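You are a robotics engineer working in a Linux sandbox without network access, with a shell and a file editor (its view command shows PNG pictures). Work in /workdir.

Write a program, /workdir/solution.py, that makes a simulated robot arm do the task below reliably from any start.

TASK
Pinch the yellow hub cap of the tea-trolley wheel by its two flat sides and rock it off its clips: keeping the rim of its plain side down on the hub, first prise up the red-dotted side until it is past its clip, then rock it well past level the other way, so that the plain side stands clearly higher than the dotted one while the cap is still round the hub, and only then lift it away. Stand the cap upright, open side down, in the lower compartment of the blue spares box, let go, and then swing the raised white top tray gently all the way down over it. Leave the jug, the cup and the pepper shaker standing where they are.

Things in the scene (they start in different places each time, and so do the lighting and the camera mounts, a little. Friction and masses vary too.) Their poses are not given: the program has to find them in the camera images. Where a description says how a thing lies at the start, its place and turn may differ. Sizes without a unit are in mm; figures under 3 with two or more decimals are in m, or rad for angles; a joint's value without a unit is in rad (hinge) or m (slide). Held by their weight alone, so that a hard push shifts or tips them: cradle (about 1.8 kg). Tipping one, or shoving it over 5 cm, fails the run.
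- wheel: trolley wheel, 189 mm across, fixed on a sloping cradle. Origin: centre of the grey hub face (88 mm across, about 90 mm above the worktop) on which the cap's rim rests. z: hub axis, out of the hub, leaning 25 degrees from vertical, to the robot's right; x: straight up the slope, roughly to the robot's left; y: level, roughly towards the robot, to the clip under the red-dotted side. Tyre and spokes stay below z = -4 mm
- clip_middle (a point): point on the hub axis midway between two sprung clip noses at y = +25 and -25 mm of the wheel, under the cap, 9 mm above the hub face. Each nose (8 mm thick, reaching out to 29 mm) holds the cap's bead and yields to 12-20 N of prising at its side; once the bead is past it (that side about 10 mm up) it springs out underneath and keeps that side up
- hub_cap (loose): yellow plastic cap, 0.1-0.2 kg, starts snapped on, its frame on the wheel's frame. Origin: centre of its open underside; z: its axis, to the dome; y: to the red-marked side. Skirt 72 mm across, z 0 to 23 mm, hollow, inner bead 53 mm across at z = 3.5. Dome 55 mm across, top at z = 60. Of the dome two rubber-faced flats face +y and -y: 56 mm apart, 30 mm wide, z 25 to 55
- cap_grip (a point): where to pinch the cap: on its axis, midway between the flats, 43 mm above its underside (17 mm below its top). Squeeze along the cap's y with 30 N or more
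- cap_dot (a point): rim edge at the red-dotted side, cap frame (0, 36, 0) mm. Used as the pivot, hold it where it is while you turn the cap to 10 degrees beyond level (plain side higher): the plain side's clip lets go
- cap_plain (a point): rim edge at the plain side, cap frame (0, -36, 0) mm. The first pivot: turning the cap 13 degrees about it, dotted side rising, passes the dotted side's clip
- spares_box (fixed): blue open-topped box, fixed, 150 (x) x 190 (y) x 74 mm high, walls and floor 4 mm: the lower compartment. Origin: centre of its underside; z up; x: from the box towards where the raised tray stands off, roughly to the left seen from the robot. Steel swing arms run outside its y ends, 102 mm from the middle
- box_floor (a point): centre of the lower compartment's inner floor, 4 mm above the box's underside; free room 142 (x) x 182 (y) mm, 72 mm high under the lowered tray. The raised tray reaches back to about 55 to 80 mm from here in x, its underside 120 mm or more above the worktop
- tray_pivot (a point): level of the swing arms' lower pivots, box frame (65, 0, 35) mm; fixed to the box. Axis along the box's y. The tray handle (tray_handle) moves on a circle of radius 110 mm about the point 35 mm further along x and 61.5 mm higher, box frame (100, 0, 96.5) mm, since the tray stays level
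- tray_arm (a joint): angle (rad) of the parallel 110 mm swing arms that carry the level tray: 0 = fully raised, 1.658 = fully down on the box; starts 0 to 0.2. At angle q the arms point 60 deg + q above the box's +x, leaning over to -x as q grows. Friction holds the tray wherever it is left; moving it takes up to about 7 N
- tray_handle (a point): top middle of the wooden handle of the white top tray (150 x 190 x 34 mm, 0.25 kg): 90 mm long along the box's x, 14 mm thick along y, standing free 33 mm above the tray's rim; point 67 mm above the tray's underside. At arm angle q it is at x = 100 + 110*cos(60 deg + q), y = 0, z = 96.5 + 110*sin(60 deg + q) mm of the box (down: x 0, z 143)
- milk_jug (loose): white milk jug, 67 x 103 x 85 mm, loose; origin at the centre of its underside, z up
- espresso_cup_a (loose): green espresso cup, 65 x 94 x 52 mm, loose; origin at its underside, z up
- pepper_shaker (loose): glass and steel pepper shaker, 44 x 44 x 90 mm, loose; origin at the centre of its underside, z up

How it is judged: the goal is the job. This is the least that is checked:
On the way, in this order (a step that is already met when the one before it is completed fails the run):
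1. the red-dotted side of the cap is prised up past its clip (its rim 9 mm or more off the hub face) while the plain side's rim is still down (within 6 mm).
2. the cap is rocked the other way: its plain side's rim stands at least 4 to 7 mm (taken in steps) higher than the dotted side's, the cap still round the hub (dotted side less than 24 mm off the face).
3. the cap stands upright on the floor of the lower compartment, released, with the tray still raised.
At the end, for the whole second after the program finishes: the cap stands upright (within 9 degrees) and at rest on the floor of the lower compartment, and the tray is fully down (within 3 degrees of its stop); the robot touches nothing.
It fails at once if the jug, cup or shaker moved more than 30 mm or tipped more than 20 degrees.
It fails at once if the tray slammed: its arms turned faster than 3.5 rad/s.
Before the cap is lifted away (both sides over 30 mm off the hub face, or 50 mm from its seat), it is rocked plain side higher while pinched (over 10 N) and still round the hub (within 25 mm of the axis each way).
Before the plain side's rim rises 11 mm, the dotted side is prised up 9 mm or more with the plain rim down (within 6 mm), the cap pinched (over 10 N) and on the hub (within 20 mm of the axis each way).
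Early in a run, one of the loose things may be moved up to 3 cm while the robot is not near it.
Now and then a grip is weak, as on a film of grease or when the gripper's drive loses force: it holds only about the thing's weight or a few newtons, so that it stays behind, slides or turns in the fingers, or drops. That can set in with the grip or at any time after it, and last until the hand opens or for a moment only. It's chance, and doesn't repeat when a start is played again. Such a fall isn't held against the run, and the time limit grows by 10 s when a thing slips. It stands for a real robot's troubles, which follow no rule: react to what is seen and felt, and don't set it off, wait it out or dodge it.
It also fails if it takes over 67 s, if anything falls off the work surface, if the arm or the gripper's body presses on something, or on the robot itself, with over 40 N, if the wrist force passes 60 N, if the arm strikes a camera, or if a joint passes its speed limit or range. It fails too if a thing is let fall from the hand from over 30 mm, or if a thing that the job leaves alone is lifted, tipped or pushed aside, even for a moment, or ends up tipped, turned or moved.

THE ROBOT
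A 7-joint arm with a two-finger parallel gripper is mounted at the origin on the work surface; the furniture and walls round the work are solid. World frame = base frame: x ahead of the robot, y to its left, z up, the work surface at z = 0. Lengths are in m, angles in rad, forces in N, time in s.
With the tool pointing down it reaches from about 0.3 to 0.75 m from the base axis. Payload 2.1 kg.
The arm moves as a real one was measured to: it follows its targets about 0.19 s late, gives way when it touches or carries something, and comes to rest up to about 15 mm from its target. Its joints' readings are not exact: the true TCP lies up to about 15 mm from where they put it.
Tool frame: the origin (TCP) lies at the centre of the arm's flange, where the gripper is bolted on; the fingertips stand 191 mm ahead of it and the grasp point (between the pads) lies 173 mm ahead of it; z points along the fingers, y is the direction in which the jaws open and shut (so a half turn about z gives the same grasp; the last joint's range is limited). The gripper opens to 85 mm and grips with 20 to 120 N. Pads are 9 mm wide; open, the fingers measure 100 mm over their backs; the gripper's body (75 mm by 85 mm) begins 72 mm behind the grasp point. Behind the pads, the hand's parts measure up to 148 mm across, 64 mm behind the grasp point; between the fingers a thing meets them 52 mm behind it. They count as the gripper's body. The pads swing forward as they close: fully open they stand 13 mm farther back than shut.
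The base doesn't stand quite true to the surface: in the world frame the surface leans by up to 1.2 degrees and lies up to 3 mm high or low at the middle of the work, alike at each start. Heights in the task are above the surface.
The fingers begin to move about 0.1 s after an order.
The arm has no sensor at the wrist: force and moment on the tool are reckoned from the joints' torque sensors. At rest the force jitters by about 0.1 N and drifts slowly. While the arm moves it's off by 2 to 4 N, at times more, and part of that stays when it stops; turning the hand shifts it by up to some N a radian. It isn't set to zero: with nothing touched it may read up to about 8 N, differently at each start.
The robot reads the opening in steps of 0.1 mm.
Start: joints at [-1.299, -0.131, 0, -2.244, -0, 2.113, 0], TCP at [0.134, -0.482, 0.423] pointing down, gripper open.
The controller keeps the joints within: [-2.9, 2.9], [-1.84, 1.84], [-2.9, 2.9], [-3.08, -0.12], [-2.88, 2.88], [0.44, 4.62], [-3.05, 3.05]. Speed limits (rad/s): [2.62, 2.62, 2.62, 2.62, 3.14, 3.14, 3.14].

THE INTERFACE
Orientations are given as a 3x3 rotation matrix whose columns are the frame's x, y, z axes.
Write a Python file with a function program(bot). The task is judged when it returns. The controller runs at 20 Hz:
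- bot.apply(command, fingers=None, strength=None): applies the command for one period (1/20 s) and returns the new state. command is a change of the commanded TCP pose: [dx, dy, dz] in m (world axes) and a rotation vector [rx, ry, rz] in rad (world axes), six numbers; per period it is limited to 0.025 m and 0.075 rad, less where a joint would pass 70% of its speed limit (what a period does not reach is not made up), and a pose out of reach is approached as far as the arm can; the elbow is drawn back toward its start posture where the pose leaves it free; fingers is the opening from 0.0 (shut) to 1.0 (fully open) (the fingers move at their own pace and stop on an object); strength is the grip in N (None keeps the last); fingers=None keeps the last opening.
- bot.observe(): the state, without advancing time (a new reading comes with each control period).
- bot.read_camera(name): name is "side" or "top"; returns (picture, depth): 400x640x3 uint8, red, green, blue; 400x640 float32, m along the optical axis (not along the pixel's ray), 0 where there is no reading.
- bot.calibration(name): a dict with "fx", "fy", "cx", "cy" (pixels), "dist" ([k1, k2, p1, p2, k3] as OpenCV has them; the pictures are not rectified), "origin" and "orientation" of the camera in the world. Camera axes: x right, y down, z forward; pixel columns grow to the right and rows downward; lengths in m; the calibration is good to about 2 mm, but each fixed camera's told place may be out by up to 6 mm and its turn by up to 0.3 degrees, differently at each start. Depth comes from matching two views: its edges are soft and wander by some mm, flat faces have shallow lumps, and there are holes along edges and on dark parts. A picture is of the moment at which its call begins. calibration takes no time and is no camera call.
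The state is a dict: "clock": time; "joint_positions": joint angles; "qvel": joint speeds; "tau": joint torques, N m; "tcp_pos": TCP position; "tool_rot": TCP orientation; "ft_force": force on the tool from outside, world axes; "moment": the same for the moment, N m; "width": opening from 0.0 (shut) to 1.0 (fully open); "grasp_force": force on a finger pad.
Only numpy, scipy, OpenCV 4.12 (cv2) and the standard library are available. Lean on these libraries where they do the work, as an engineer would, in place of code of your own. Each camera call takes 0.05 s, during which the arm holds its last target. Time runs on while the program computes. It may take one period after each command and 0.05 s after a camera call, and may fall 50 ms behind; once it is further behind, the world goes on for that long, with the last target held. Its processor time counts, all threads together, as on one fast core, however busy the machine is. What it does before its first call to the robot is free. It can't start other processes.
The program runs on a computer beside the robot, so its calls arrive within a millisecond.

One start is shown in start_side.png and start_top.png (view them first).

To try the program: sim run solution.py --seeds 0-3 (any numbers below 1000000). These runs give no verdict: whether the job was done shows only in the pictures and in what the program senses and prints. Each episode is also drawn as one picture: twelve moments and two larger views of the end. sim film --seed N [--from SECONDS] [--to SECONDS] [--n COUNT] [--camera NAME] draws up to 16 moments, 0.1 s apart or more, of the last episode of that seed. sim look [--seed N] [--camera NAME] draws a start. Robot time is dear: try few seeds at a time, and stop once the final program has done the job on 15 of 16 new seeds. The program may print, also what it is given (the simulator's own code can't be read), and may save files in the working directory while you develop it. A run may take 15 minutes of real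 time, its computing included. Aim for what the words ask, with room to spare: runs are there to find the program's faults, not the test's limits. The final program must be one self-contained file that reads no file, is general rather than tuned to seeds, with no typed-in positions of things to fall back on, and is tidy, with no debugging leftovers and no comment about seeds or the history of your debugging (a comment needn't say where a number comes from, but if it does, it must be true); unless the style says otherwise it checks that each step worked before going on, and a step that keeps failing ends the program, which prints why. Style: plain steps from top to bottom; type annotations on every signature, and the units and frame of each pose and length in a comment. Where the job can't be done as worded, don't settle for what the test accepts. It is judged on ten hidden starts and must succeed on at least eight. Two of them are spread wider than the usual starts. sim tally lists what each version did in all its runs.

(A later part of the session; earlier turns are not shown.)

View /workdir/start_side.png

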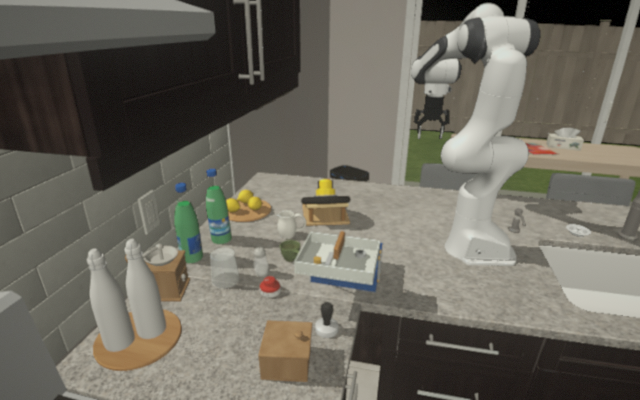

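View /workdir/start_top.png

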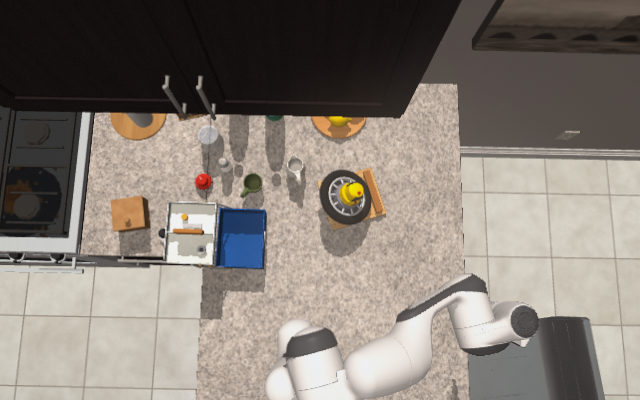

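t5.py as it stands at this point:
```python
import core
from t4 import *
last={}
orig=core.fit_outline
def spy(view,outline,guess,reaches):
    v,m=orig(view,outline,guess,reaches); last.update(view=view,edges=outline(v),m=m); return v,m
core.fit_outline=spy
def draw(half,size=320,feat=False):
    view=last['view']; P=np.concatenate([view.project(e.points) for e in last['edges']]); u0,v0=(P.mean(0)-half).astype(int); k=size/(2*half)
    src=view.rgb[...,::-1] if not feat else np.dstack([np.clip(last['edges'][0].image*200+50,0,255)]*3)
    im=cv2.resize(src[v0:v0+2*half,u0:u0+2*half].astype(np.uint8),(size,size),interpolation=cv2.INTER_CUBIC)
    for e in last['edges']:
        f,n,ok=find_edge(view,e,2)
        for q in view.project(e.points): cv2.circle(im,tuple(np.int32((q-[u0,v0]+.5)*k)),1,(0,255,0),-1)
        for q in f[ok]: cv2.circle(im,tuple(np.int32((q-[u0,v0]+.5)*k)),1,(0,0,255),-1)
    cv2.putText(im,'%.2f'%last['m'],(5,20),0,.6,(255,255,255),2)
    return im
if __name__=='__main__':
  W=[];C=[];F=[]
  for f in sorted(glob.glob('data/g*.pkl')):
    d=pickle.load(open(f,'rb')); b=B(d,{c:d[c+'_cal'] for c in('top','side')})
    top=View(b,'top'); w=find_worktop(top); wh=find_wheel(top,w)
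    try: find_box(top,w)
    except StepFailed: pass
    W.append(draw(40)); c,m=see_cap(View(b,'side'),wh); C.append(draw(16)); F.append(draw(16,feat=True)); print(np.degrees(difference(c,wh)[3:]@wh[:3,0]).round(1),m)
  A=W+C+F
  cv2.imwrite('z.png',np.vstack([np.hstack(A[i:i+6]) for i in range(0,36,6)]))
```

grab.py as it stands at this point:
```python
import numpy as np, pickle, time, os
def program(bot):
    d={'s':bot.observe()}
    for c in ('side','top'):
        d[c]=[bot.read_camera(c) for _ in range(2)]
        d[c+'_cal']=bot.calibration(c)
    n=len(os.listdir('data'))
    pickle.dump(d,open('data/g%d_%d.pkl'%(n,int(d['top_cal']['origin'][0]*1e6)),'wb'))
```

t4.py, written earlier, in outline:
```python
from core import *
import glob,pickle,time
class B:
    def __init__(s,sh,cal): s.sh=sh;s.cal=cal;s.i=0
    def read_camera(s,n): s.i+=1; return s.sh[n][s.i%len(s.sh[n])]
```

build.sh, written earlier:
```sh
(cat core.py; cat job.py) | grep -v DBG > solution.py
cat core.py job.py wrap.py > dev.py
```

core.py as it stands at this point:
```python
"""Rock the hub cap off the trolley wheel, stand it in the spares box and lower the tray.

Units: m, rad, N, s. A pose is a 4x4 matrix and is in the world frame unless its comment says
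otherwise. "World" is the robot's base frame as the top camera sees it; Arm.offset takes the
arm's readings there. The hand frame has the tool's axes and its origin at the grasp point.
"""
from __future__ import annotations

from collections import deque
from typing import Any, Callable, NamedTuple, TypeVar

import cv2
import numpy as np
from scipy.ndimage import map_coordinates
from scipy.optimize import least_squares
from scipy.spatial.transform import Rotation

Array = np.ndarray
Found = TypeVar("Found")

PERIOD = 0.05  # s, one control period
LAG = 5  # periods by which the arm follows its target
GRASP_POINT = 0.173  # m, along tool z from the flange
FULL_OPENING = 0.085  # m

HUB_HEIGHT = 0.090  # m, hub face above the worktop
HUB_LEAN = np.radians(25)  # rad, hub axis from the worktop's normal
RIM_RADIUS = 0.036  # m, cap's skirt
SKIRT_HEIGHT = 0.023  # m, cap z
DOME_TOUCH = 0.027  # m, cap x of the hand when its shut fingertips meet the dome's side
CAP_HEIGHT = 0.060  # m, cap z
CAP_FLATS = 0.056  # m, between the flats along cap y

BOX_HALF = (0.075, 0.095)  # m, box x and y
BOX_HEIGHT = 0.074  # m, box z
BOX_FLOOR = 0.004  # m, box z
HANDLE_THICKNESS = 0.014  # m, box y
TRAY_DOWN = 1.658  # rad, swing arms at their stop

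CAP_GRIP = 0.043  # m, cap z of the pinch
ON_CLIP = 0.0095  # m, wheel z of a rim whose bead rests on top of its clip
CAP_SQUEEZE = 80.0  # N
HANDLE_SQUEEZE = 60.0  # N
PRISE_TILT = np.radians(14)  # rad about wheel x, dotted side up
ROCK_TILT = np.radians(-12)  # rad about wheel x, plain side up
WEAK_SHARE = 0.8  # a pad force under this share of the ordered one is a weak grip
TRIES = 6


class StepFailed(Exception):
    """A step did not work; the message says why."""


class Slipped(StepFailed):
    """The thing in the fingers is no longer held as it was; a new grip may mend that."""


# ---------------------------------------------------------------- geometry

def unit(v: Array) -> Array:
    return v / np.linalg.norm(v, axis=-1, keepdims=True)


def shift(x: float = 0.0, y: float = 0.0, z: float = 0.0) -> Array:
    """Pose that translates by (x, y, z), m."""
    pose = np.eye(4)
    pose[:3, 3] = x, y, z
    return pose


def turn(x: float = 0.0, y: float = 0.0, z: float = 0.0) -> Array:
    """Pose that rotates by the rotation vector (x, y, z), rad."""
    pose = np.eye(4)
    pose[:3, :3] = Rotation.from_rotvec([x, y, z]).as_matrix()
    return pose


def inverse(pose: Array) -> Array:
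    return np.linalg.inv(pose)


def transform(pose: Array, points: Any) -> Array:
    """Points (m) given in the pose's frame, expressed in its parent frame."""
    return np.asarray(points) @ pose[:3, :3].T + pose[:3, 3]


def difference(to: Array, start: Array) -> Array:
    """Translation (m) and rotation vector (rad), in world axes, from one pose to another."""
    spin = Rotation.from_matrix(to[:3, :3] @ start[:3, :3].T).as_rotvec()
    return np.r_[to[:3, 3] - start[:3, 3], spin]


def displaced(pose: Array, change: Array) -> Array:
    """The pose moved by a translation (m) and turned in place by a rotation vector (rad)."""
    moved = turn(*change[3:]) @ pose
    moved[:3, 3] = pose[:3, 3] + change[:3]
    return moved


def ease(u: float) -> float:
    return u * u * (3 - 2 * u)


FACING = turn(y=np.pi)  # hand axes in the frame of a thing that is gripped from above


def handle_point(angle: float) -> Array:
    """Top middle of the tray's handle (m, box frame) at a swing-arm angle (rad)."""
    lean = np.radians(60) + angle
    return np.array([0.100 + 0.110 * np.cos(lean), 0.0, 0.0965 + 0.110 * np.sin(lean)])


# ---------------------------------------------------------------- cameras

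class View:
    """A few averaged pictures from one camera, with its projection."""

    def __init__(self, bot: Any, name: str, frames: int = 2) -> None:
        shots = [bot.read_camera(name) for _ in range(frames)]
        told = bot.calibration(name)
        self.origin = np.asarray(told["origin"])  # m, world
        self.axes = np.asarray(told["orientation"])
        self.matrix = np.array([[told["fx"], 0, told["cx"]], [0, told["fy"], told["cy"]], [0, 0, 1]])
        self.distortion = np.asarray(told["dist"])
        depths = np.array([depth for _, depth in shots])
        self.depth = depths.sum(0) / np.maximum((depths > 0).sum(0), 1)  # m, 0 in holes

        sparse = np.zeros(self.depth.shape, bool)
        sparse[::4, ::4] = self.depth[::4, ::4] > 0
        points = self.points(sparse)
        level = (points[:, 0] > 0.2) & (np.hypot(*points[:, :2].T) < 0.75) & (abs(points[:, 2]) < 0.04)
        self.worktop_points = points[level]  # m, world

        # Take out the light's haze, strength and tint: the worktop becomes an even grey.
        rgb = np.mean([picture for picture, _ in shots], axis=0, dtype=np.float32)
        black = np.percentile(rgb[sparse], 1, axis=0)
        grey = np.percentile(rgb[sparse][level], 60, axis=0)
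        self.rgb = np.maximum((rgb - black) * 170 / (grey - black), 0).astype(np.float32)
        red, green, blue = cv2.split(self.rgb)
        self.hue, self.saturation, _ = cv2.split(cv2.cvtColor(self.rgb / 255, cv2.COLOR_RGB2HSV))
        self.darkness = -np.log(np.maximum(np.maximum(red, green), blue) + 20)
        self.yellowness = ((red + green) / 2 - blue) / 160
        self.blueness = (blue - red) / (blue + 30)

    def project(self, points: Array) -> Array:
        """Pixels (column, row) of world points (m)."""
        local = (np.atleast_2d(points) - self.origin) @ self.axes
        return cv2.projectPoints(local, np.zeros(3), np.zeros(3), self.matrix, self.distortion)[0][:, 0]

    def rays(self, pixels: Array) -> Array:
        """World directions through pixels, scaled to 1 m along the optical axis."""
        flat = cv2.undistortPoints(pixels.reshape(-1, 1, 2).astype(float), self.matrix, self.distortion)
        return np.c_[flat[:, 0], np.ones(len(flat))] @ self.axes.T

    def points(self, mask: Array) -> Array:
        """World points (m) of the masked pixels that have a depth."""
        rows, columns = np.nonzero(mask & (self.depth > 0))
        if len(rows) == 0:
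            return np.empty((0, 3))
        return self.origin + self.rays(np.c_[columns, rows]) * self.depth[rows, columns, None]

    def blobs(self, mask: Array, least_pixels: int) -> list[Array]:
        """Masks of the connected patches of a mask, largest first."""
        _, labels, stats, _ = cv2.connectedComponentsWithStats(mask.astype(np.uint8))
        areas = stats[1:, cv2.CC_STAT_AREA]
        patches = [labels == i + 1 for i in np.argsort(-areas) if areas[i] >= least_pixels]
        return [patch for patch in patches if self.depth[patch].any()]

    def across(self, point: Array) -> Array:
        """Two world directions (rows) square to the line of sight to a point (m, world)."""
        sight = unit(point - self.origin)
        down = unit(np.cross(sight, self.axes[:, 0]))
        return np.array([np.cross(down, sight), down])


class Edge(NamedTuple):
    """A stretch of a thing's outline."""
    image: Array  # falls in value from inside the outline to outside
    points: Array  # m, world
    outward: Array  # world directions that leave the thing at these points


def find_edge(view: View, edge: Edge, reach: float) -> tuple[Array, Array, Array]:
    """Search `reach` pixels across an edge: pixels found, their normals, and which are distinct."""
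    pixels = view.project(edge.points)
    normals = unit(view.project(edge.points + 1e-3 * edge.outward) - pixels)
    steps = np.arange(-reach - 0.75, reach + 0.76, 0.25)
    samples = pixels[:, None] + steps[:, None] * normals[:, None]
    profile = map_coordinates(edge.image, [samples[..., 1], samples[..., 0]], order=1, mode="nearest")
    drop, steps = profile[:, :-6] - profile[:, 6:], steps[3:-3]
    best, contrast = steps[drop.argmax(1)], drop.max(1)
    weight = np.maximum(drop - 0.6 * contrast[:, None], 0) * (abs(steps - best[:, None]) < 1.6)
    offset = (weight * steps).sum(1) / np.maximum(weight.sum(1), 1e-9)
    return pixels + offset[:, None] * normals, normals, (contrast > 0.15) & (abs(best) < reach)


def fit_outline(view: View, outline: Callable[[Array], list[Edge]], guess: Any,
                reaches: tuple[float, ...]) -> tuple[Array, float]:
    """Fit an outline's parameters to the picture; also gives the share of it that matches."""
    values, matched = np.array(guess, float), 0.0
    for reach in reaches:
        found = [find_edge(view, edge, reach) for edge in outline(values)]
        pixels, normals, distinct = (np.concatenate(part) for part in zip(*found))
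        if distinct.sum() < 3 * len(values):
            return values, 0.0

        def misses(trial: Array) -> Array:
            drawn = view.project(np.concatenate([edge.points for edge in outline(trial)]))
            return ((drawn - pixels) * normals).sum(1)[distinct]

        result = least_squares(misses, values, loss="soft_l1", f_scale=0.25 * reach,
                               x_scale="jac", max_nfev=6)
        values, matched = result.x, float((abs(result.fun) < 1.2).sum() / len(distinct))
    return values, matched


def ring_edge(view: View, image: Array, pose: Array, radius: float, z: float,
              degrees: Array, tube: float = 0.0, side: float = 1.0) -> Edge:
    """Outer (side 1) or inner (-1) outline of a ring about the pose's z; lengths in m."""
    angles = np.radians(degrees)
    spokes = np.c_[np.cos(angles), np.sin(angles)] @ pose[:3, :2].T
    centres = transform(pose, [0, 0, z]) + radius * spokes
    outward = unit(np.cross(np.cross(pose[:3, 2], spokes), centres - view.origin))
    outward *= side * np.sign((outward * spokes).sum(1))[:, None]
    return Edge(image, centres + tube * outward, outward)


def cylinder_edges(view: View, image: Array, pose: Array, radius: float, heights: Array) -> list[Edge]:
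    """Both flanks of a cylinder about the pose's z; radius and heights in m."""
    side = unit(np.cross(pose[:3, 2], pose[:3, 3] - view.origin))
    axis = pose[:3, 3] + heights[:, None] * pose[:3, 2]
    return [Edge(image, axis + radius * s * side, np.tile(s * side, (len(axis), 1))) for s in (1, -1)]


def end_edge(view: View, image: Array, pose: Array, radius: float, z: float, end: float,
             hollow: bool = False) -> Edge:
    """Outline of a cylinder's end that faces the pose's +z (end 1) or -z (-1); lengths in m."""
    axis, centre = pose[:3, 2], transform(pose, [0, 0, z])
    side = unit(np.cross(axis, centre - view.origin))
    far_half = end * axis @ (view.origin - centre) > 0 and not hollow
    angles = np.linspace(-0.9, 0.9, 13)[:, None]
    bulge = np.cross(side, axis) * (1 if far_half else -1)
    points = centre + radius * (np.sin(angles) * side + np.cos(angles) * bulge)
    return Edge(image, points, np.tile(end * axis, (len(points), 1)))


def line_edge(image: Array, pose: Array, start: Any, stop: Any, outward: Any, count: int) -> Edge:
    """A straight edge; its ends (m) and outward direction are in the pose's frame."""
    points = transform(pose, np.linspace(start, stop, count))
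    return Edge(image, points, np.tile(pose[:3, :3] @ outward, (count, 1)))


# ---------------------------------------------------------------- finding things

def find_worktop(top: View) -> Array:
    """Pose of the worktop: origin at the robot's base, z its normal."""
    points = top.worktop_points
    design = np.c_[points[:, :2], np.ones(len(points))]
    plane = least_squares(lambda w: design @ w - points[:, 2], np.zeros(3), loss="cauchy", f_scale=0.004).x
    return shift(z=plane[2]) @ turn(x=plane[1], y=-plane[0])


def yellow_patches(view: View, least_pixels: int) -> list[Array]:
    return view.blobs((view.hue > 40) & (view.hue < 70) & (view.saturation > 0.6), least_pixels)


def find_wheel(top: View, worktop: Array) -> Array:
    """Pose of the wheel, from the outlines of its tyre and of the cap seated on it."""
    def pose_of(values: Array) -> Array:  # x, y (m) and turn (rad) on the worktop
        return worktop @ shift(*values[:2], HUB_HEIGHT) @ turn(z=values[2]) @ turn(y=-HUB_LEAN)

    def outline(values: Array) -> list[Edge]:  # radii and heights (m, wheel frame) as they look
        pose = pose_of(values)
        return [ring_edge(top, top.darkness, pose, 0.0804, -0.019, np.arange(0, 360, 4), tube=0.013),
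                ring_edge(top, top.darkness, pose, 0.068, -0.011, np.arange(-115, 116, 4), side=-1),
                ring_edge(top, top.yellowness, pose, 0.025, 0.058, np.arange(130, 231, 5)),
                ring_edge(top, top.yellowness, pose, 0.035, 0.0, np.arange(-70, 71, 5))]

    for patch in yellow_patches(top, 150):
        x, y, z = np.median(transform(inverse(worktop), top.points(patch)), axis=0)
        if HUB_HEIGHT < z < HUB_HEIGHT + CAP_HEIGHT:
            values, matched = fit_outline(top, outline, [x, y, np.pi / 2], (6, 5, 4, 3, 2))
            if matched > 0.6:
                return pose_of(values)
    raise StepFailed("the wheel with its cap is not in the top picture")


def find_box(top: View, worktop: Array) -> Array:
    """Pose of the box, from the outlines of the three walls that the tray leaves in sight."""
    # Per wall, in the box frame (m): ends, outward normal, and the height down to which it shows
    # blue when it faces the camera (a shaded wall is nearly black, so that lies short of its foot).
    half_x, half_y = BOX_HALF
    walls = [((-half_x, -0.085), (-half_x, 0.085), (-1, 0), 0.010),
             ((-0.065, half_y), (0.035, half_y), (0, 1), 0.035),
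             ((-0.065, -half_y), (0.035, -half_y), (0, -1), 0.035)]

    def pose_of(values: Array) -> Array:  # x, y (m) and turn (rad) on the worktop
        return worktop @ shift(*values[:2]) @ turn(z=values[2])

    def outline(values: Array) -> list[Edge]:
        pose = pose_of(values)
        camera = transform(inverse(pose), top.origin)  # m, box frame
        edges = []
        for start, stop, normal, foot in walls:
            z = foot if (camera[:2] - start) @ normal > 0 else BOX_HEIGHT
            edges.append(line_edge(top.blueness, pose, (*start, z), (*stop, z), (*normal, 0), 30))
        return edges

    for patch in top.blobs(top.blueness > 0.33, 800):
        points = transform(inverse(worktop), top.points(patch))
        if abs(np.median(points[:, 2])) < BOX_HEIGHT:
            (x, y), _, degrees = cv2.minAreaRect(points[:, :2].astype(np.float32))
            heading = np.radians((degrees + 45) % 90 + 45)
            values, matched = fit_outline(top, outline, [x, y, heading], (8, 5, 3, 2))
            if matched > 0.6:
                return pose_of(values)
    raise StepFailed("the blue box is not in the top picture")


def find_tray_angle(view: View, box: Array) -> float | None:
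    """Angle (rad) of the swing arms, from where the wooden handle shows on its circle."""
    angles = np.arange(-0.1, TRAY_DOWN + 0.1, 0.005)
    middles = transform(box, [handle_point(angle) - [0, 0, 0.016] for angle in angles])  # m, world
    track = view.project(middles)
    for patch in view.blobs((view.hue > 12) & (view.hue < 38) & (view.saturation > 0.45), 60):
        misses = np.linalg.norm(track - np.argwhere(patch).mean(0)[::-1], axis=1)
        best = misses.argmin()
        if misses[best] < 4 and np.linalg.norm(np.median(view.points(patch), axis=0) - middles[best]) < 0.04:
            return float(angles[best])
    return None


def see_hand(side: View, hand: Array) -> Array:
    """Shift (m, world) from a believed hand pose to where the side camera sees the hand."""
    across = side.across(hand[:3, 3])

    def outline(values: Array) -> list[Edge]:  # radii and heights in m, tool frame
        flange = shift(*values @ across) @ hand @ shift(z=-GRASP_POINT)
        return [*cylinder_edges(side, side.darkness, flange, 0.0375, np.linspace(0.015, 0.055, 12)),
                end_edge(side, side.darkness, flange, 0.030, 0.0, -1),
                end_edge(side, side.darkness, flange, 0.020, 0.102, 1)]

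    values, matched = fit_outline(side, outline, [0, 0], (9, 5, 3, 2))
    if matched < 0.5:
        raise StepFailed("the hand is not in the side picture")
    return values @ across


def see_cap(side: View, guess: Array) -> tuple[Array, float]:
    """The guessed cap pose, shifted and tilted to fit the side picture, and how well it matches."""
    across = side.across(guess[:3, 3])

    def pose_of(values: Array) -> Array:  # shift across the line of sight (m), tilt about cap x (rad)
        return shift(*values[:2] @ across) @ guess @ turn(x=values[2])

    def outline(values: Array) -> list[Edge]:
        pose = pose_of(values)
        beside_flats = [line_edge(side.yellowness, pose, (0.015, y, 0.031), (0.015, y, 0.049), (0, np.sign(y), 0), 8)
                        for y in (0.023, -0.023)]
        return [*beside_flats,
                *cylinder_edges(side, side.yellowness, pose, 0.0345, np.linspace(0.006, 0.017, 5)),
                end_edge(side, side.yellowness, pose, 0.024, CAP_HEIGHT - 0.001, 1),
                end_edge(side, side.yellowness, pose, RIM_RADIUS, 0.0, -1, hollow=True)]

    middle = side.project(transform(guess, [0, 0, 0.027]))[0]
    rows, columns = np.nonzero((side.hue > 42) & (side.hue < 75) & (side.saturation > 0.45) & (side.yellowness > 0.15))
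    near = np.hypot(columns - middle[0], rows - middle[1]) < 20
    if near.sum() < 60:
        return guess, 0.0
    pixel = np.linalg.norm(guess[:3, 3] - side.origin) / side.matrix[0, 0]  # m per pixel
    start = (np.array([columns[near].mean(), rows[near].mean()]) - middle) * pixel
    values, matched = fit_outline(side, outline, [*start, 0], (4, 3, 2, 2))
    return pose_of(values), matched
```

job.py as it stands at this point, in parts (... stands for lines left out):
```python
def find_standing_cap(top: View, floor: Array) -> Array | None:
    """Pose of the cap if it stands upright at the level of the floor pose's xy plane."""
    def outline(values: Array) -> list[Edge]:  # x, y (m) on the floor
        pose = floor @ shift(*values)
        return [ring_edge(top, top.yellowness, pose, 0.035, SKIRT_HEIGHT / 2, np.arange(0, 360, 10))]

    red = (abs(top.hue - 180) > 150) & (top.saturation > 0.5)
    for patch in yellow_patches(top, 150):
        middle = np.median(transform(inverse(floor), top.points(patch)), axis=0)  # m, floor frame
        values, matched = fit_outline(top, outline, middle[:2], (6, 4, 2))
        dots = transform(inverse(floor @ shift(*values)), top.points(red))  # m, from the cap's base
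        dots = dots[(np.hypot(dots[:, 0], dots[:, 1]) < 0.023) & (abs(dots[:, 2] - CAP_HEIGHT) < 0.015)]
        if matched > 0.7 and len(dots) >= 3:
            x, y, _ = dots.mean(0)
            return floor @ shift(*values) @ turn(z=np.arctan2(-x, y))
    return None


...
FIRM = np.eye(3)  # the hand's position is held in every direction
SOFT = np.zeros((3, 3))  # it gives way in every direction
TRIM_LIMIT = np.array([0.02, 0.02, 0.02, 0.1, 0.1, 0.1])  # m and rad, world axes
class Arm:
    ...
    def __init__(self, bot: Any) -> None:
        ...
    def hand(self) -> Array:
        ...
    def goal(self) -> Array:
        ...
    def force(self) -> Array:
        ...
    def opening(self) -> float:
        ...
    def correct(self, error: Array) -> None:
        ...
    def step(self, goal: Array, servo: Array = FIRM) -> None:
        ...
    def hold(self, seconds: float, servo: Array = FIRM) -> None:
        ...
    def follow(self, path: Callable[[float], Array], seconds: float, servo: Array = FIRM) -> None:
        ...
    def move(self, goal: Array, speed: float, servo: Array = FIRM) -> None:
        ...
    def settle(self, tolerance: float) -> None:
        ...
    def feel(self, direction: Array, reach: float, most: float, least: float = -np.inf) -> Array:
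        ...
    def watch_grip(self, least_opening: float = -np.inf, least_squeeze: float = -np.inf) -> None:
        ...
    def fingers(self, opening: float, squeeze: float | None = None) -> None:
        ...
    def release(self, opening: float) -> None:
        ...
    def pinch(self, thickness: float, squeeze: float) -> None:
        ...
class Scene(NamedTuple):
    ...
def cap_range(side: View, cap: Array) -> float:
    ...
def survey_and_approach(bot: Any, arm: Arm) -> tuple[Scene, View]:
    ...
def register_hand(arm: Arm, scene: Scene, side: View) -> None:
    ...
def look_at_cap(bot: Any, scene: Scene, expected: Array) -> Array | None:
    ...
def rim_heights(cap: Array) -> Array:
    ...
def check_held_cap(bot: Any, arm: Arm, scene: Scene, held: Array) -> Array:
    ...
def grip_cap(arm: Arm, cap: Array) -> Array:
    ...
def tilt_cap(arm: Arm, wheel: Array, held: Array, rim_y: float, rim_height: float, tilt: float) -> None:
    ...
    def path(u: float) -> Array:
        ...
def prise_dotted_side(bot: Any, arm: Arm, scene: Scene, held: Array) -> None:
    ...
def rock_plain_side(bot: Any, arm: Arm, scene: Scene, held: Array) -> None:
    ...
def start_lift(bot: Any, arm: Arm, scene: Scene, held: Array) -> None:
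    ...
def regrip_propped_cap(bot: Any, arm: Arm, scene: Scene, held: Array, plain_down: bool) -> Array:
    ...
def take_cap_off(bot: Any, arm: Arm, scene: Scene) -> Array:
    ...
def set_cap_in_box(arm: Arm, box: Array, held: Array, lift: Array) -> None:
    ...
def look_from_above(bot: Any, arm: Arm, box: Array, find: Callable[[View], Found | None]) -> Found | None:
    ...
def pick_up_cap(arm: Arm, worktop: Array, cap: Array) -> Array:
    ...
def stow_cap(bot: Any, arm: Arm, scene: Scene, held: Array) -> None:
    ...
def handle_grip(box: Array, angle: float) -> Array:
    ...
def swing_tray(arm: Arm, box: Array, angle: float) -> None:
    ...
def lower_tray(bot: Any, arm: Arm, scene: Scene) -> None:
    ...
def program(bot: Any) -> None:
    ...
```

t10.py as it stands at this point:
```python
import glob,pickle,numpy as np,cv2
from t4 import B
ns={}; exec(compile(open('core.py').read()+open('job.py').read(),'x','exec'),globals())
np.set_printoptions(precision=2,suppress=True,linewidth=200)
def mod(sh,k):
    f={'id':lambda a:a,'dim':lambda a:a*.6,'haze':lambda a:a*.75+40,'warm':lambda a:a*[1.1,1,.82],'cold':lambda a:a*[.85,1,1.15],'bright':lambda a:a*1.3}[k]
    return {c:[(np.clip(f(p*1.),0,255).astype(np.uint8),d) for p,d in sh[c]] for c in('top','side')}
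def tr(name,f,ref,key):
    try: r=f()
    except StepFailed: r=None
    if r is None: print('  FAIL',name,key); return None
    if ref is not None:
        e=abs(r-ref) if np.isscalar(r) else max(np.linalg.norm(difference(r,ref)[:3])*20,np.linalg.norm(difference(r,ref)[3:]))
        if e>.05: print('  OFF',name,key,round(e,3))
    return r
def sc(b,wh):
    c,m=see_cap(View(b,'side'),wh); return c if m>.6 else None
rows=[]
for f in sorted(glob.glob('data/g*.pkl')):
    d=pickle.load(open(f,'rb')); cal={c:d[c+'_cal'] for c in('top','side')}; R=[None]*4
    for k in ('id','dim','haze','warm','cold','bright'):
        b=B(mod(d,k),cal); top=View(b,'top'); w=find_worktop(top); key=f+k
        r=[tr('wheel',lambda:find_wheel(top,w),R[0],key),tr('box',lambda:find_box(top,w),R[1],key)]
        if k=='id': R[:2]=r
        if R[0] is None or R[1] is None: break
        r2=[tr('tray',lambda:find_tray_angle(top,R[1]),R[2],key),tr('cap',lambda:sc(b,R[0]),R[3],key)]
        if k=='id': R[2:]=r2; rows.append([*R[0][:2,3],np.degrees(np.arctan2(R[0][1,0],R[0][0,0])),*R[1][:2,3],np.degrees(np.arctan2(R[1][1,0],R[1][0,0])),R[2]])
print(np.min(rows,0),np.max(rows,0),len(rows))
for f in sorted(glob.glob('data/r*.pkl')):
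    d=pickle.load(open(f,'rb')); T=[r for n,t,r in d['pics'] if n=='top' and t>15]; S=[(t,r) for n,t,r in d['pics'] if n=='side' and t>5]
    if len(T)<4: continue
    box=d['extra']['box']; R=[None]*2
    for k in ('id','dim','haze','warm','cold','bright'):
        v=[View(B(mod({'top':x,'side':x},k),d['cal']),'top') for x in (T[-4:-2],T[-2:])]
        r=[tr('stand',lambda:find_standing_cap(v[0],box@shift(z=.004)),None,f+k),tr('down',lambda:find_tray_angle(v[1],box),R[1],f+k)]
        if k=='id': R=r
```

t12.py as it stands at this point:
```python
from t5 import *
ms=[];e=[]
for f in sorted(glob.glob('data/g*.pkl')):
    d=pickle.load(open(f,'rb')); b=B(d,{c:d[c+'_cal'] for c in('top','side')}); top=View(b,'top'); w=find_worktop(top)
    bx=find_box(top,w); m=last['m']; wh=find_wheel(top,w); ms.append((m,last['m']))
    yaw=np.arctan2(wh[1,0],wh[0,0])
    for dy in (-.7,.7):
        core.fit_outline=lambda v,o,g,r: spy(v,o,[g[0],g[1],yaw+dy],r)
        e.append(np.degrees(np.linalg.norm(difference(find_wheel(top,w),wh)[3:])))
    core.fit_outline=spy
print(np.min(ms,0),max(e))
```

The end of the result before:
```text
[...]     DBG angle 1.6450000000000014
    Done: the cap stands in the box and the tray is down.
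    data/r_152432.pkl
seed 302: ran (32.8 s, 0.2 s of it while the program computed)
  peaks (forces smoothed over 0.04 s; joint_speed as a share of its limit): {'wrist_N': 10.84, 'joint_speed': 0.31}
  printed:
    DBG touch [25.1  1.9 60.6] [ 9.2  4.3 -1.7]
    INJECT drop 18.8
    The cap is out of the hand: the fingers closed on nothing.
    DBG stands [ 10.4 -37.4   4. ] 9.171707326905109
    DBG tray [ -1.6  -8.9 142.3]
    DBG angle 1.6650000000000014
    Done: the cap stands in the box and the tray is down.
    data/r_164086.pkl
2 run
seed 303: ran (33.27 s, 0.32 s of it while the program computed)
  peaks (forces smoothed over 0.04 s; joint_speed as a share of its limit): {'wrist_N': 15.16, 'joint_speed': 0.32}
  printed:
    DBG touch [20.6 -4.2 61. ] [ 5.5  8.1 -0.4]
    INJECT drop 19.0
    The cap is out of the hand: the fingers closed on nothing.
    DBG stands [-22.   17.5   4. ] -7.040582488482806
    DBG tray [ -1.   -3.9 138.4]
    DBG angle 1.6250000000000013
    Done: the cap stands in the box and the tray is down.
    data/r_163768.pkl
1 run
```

```bash
cd /workdir; cat > t13.py <<'E'
from t5 import *
d=pickle.load(open('data/r_148651.pkl','rb')); top=View(B({'top':[r for n,t,r in d['pics'] if n=='top']},d['cal']),'top'); w=find_worktop(top); box=find_box(top,w)
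m=(top.hue>12)&(top.hue<38)&(top.saturation>.45)
u,v=top.project(transform(box,handle_point(.1)))[0].astype(int)
print(top.hue[v-4:v+7,u-15:u+15:4].round(),top.saturation[v-4:v+7,u-15:u+15:4].round(2))
f=lambda a:cv2.resize(a[v-50:v+50,u-50:u+90].clip(0,255).astype(np.uint8),None,fx=4,fy=4,interpolation=cv2.INTER_NEAREST)
cv2.imwrite('z.png',np.hstack([f(d['pics'][0][2][0][...,::-1]),f(top.rgb[...,::-1]),f(np.dstack([m*255]*3))]))
E
python3 t13.py
```

View /workdir/z.png

```text
[[204. 203. 206. 220. 223. 223. 221. 223.]
 [205. 202. 204. 223. 224. 226. 222. 221.]
 [206. 176. 168.   2. 230. 226. 223. 222.]
 [204.  42.  26.  28.  25.  24.  23.  19.]
 [203.  26.  26.  26.  26.  27.  27.  28.]
 [204.  25.  26.  26.  26.  27.  27.  27.]
 [198.  26.  25.  26.  25.  26.  27.  27.]
 [194.  72.  32.  26.  24.  25.  26.  27.]
 [178. 153.  44.  46.  33.  31.  30.  26.]
 [183. 177. 155. 157. 118.  59.  93.  63.]
 [189. 178. 183. 183. 188. 190. 178. 180.]] [[0.14 0.14 0.14 0.1  0.09 0.1  0.1  0.1 ]
 [0.14 0.13 0.14 0.09 0.1  0.09 0.1  0.1 ]
 [0.15 0.07 0.04 0.04 0.06 0.06 0.09 0.1 ]
 [0.14 0.15 0.34 0.33 0.31 0.27 0.24 0.17]
 [0.14 0.25 0.41 0.43 0.46 0.5  0.53 0.56]
 [0.14 0.27 0.39 0.41 0.46 0.51 0.54 0.56]
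 [0.12 0.17 0.31 0.36 0.43 0.48 0.52 0.55]
 [0.08 0.01 0.12 0.18 0.29 0.36 0.43 0.46]
 [0.04 0.02 0.04 0.04 0.1  0.15 0.18 0.24]
 [0.05 0.04 0.02 0.03 0.01 0.02 0.02 0.03]
 [0.09 0.03 0.03 0.04 0.04 0.03 0.03 0.04]]
```

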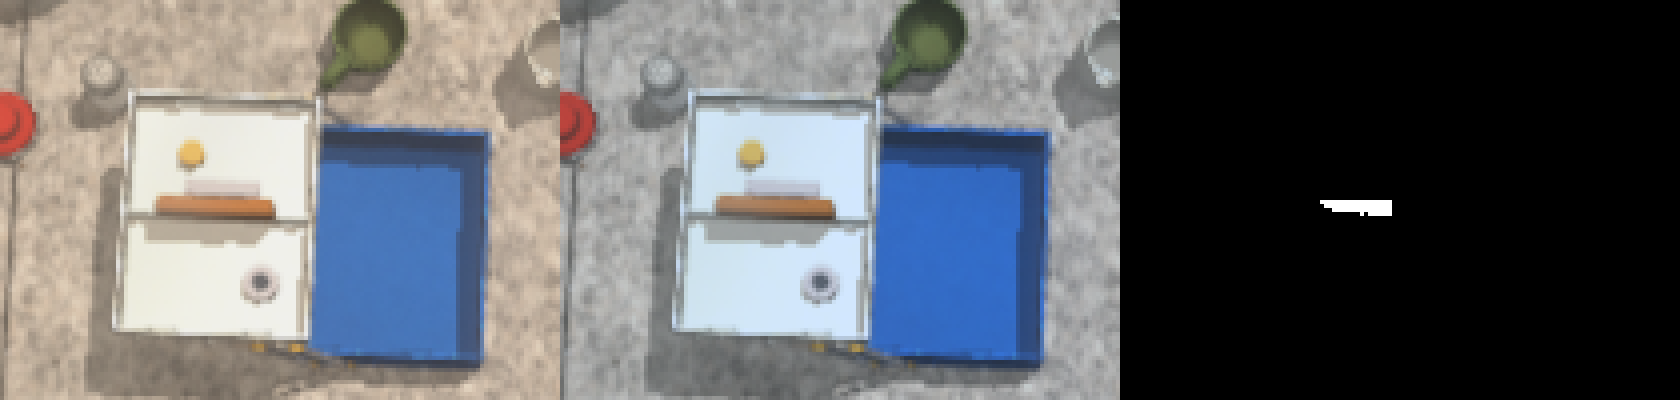

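```bash
cd /workdir; python3 - <<'E'
import pickle
s=open('core.py').read()
def rep(a,b):
    global s
    assert a in s,a
    s=s.replace(a,b)
rep('''        self.hue, self.saturation, _ = cv2.split(cv2.cvtColor(self.rgb / 255, cv2.COLOR_RGB2HSV))
        self.darkness = -np.log(np.maximum(np.maximum(red, green), blue) + 20)
''','''        self.hue, saturation, value = cv2.split(cv2.cvtColor(self.rgb, cv2.COLOR_RGB2HSV))
        self.chroma = saturation * value  # unlike saturation, it is not washed out by glare
        self.darkness = -np.log(value + 20)
''')
rep("(blue + 30)\n","(blue + 30)\n        self.yellow = (self.hue > 46) & (self.hue < 72) & (self.chroma > 35)\n")
rep('''def yellow_patches(view: View, least_pixels: int) -> list[Array]:
    return view.blobs((view.hue > 40) & (view.hue < 70) & (view.saturation > 0.6), least_pixels)


''','')
rep("yellow_patches(top, 150)","top.blobs(top.yellow, 150)")
rep("(view.hue < 38) & (view.saturation > 0.45)","(view.hue < 40) & (view.chroma > 25)")
rep("np.nonzero((side.hue > 42) & (side.hue < 75) & (side.saturation > 0.45) & (side.yellowness > 0.15))","np.nonzero(side.yellow)")
rep("top.blueness > 0.33","top.blueness > 0.3")
open('core.py','w').write(s)
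s=open('job.py').read()
rep("yellow_patches(top, 150)","top.blobs(top.yellow, 150)"); rep("(abs(top.hue - 180) > 150) & (top.saturation > 0.5)","(abs(top.hue - 180) > 152) & (top.chroma > 40)")
open('job.py','w').write(s)
s=open('t10.py').read()
rep("'bright':lambda a:a*1.3}","'bright':lambda a:a*1.3,'glareA':lambda a:gl(a,220,235),'glareB':lambda a:gl(a,330,200),'glareC':lambda a:gl(a,270,230,.3,110)}")
rep("def mod(","U,V=np.meshgrid(np.arange(640),np.arange(400))\ndef gl(a,u,v,k=.4,r=45): return a+(255-a)*k*np.exp(-((U-u)**2+(V-v)**2)/2/r**2)[...,None]\ndef mod(")
s=s.replace("'cold','bright'):","'cold','bright','glareA','glareB','glareC'):")
rep("    if len(T)<4: continue","    if len(T)<4 or 'box' not in d['extra']: continue")
s+='''
for f in sorted(glob.glob('data/r*.pkl')):
    d=pickle.load(open(f,'rb')); S=[(t,r) for n,t,r in d['pics'] if n=='side' and 1<t<5]
    if not S: continue
    s,g,o,_=[l for l in d['log'] if l[0]['clock']<=S[0][0]][-1]; H=shift(*s['tcp_pos']); H[:3,:3]=s['tool_rot']; H=H@shift(z=.173); R=None
    for k in ('id','dim','haze','warm','cold','bright','glareB'):
        v=View(B(mod({'top':[],'side':[r for t,r in S]},k),d['cal']),'side')
        r=tr('hand',lambda:shift(*see_hand(v,H)),R,f+k)
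        if k=='id':
            R=r
            for sh in ((.018,0,0),(-.018,0,0),(0,0,.018),(0,0,-.018)):
                H2=shift(*sh)@r@H; e=tr('handfar',lambda:shift(*see_hand(v,H2)),None,f+str(sh))
                if e is not None and np.linalg.norm(v.across(H[:3,3])@(e[:3,3]+sh))>.003: print('far off',f,sh,e[:3,3])
'''
open('t10.py','w').write(s)
d=pickle.load(open('data/r_148651.pkl','rb'))
pickle.dump({**{c:[r for n,t,r in d['pics'] if n==c] for c in('top','side')},**{c+'_cal':d['cal'][c] for c in('top','side')}},open('data/g99.pkl','wb'))
E
sed -i 's/range(2)/range(1)/' grab.py; sim run grab.py --seeds 120-149 | tail -1; python3 t10.py
```

```text
30 run
  OFF box data/g45_154454.pklglareB 0.073
  OFF box data/g45_154454.pklglareC 0.075
  OFF box data/g78_186065.pklglareA 0.07
  OFF box data/g78_186065.pklglareC 0.077
[ 0.33 -0.32 68.42  0.36 -0.03 77.26 -0.01] [  0.58  -0.05 108.49   0.52   0.23 102.51   0.21] 63
  OFF down data/r_145761.pklglareB 0.1
  FAIL down data/r_145761.pklglareC
  OFF down data/r_152432.pklglareA 0.05
```

```bash
cd /workdir; sed -i 's/(view.chroma > 25)/(view.chroma > 20)/' core.py; sh build.sh; cat > t14.py <<'E'
from t4 import *
import re
for i,f in enumerate(sorted([f for f in glob.glob('data/g*.pkl') if len(pickle.load(open(f,'rb'))['top'])==1],key=lambda f:int(re.findall(r'\d+',f)[0]))):
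    d=pickle.load(open(f,'rb')); top=View(B(d,{c:d[c+'_cal'] for c in('top','side')}),'top'); w=find_worktop(top); wh=find_wheel(top,w); b=find_box(top,w)
    print(120+i,f,wh[:2,3].round(2),round(np.degrees(np.arctan2(wh[1,0],wh[0,0]))),b[:2,3].round(2),round(np.degrees(np.arctan2(b[1,0],b[0,0]))),transform(wh@turn(x=.244),[0,0,.4]).round(2))
E
python3 t14.py
```

```text
120 data/g59_140038.pkl [ 0.47 -0.23] 90 [0.44 0.19] 94 [ 0.56 -0.39  0.45]
121 data/g60_156168.pkl [ 0.5  -0.31] 76 [0.43 0.21] 84 [ 0.55 -0.5   0.44]
122 data/g61_150677.pkl [ 0.45 -0.24] 78 [0.45 0.16] 94 [ 0.51 -0.42  0.44]
123 data/g62_172348.pkl [ 0.46 -0.32] 96 [0.41 0.08] 89 [ 0.56 -0.47  0.45]
124 data/g63_165191.pkl [ 0.48 -0.07] 101 [0.45 0.2 ] 81 [ 0.6  -0.22  0.45]
125 data/g64_178060.pkl [ 0.42 -0.2 ] 76 [0.46 0.18] 96 [ 0.47 -0.39  0.44]
126 data/g65_179575.pkl [ 0.51 -0.18] 108 [0.4  0.16] 80 [ 0.65 -0.31  0.43]
127 data/g66_176948.pkl [ 0.45 -0.28] 105 [0.47 0.02] 82 [ 0.59 -0.41  0.44]
128 data/g67_163164.pkl [ 0.45 -0.08] 83 [0.38 0.22] 86 [ 0.53 -0.26  0.44]
129 data/g68_166725.pkl [ 0.43 -0.24] 106 [0.44 0.12] 102 [ 0.56 -0.37  0.45]
130 data/g69_165802.pkl [ 0.41 -0.22] 85 [0.39 0.19] 97 [ 0.49 -0.39  0.44]
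131 data/g70_145577.pkl [ 0.48 -0.16] 75 [0.45 0.12] 95 [ 0.53 -0.35  0.43]
132 data/g71_169802.pkl [ 0.45 -0.12] 92 [0.44 0.13] 95 [ 0.54 -0.28  0.44]
133 data/g72_171671.pkl [ 0.43 -0.18] 105 [0.52 0.15] 101 [ 0.56 -0.32  0.44]
134 data/g73_151516.pkl [ 0.49 -0.12] 108 [0.4  0.16] 82 [ 0.63 -0.25  0.44]
135 data/g74_179079.pkl [ 0.51 -0.11] 99 [0.41 0.17] 86 [ 0.62 -0.26  0.44]
136 data/g75_150541.pkl [ 0.4 -0.2] 95 [0.41 0.14] 98 [ 0.5  -0.36  0.44]
137 data/g76_168722.pkl [ 0.46 -0.17] 82 [0.47 0.13] 81 [ 0.53 -0.35  0.43]
138 data/g77_165518.pkl [ 0.48 -0.08] 107 [0.48 0.15] 84 [ 0.61 -0.21  0.44]
139 data/g78_186065.pkl [ 0.51 -0.3 ] 70 [0.38 0.23] 80 [ 0.54 -0.49  0.43]
140 data/g79_173945.pkl [ 0.49 -0.25] 78 [0.44 0.21] 95 [ 0.55 -0.43  0.44]
141 data/g80_155596.pkl [ 0.49 -0.07] 77 [0.39 0.15] 88 [ 0.54 -0.26  0.45]
142 data/g81_159537.pkl [ 0.39 -0.28] 108 [0.38 0.22] 98 [ 0.53 -0.42  0.44]
143 data/g82_175497.pkl [ 0.41 -0.26] 73 [0.47 0.04] 90 [ 0.45 -0.45  0.44]
144 data/g83_183152.pkl [ 0.42 -0.16] 95 [0.42 0.11] 97 [ 0.53 -0.32  0.45]
145 data/g84_154028.pkl [ 0.58 -0.31] 78 [0.45 0.21] 88 [ 0.63 -0.49  0.44]
146 data/g85_173219.pkl [ 0.47 -0.2 ] 83 [0.42 0.04] 86 [ 0.54 -0.38  0.45]
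147 data/g86_144800.pkl [ 0.42 -0.2 ] 97 [0.37 0.2 ] 103 [ 0.53 -0.35  0.44]
148 data/g87_165126.pkl [ 0.44 -0.27] 92 [0.4 0.2] 81 [ 0.54 -0.44  0.45]
149 data/g88_173045.pkl [ 0.33 -0.29] 98 [0.42 0.07] 81 [ 0.45 -0.44  0.44]
```

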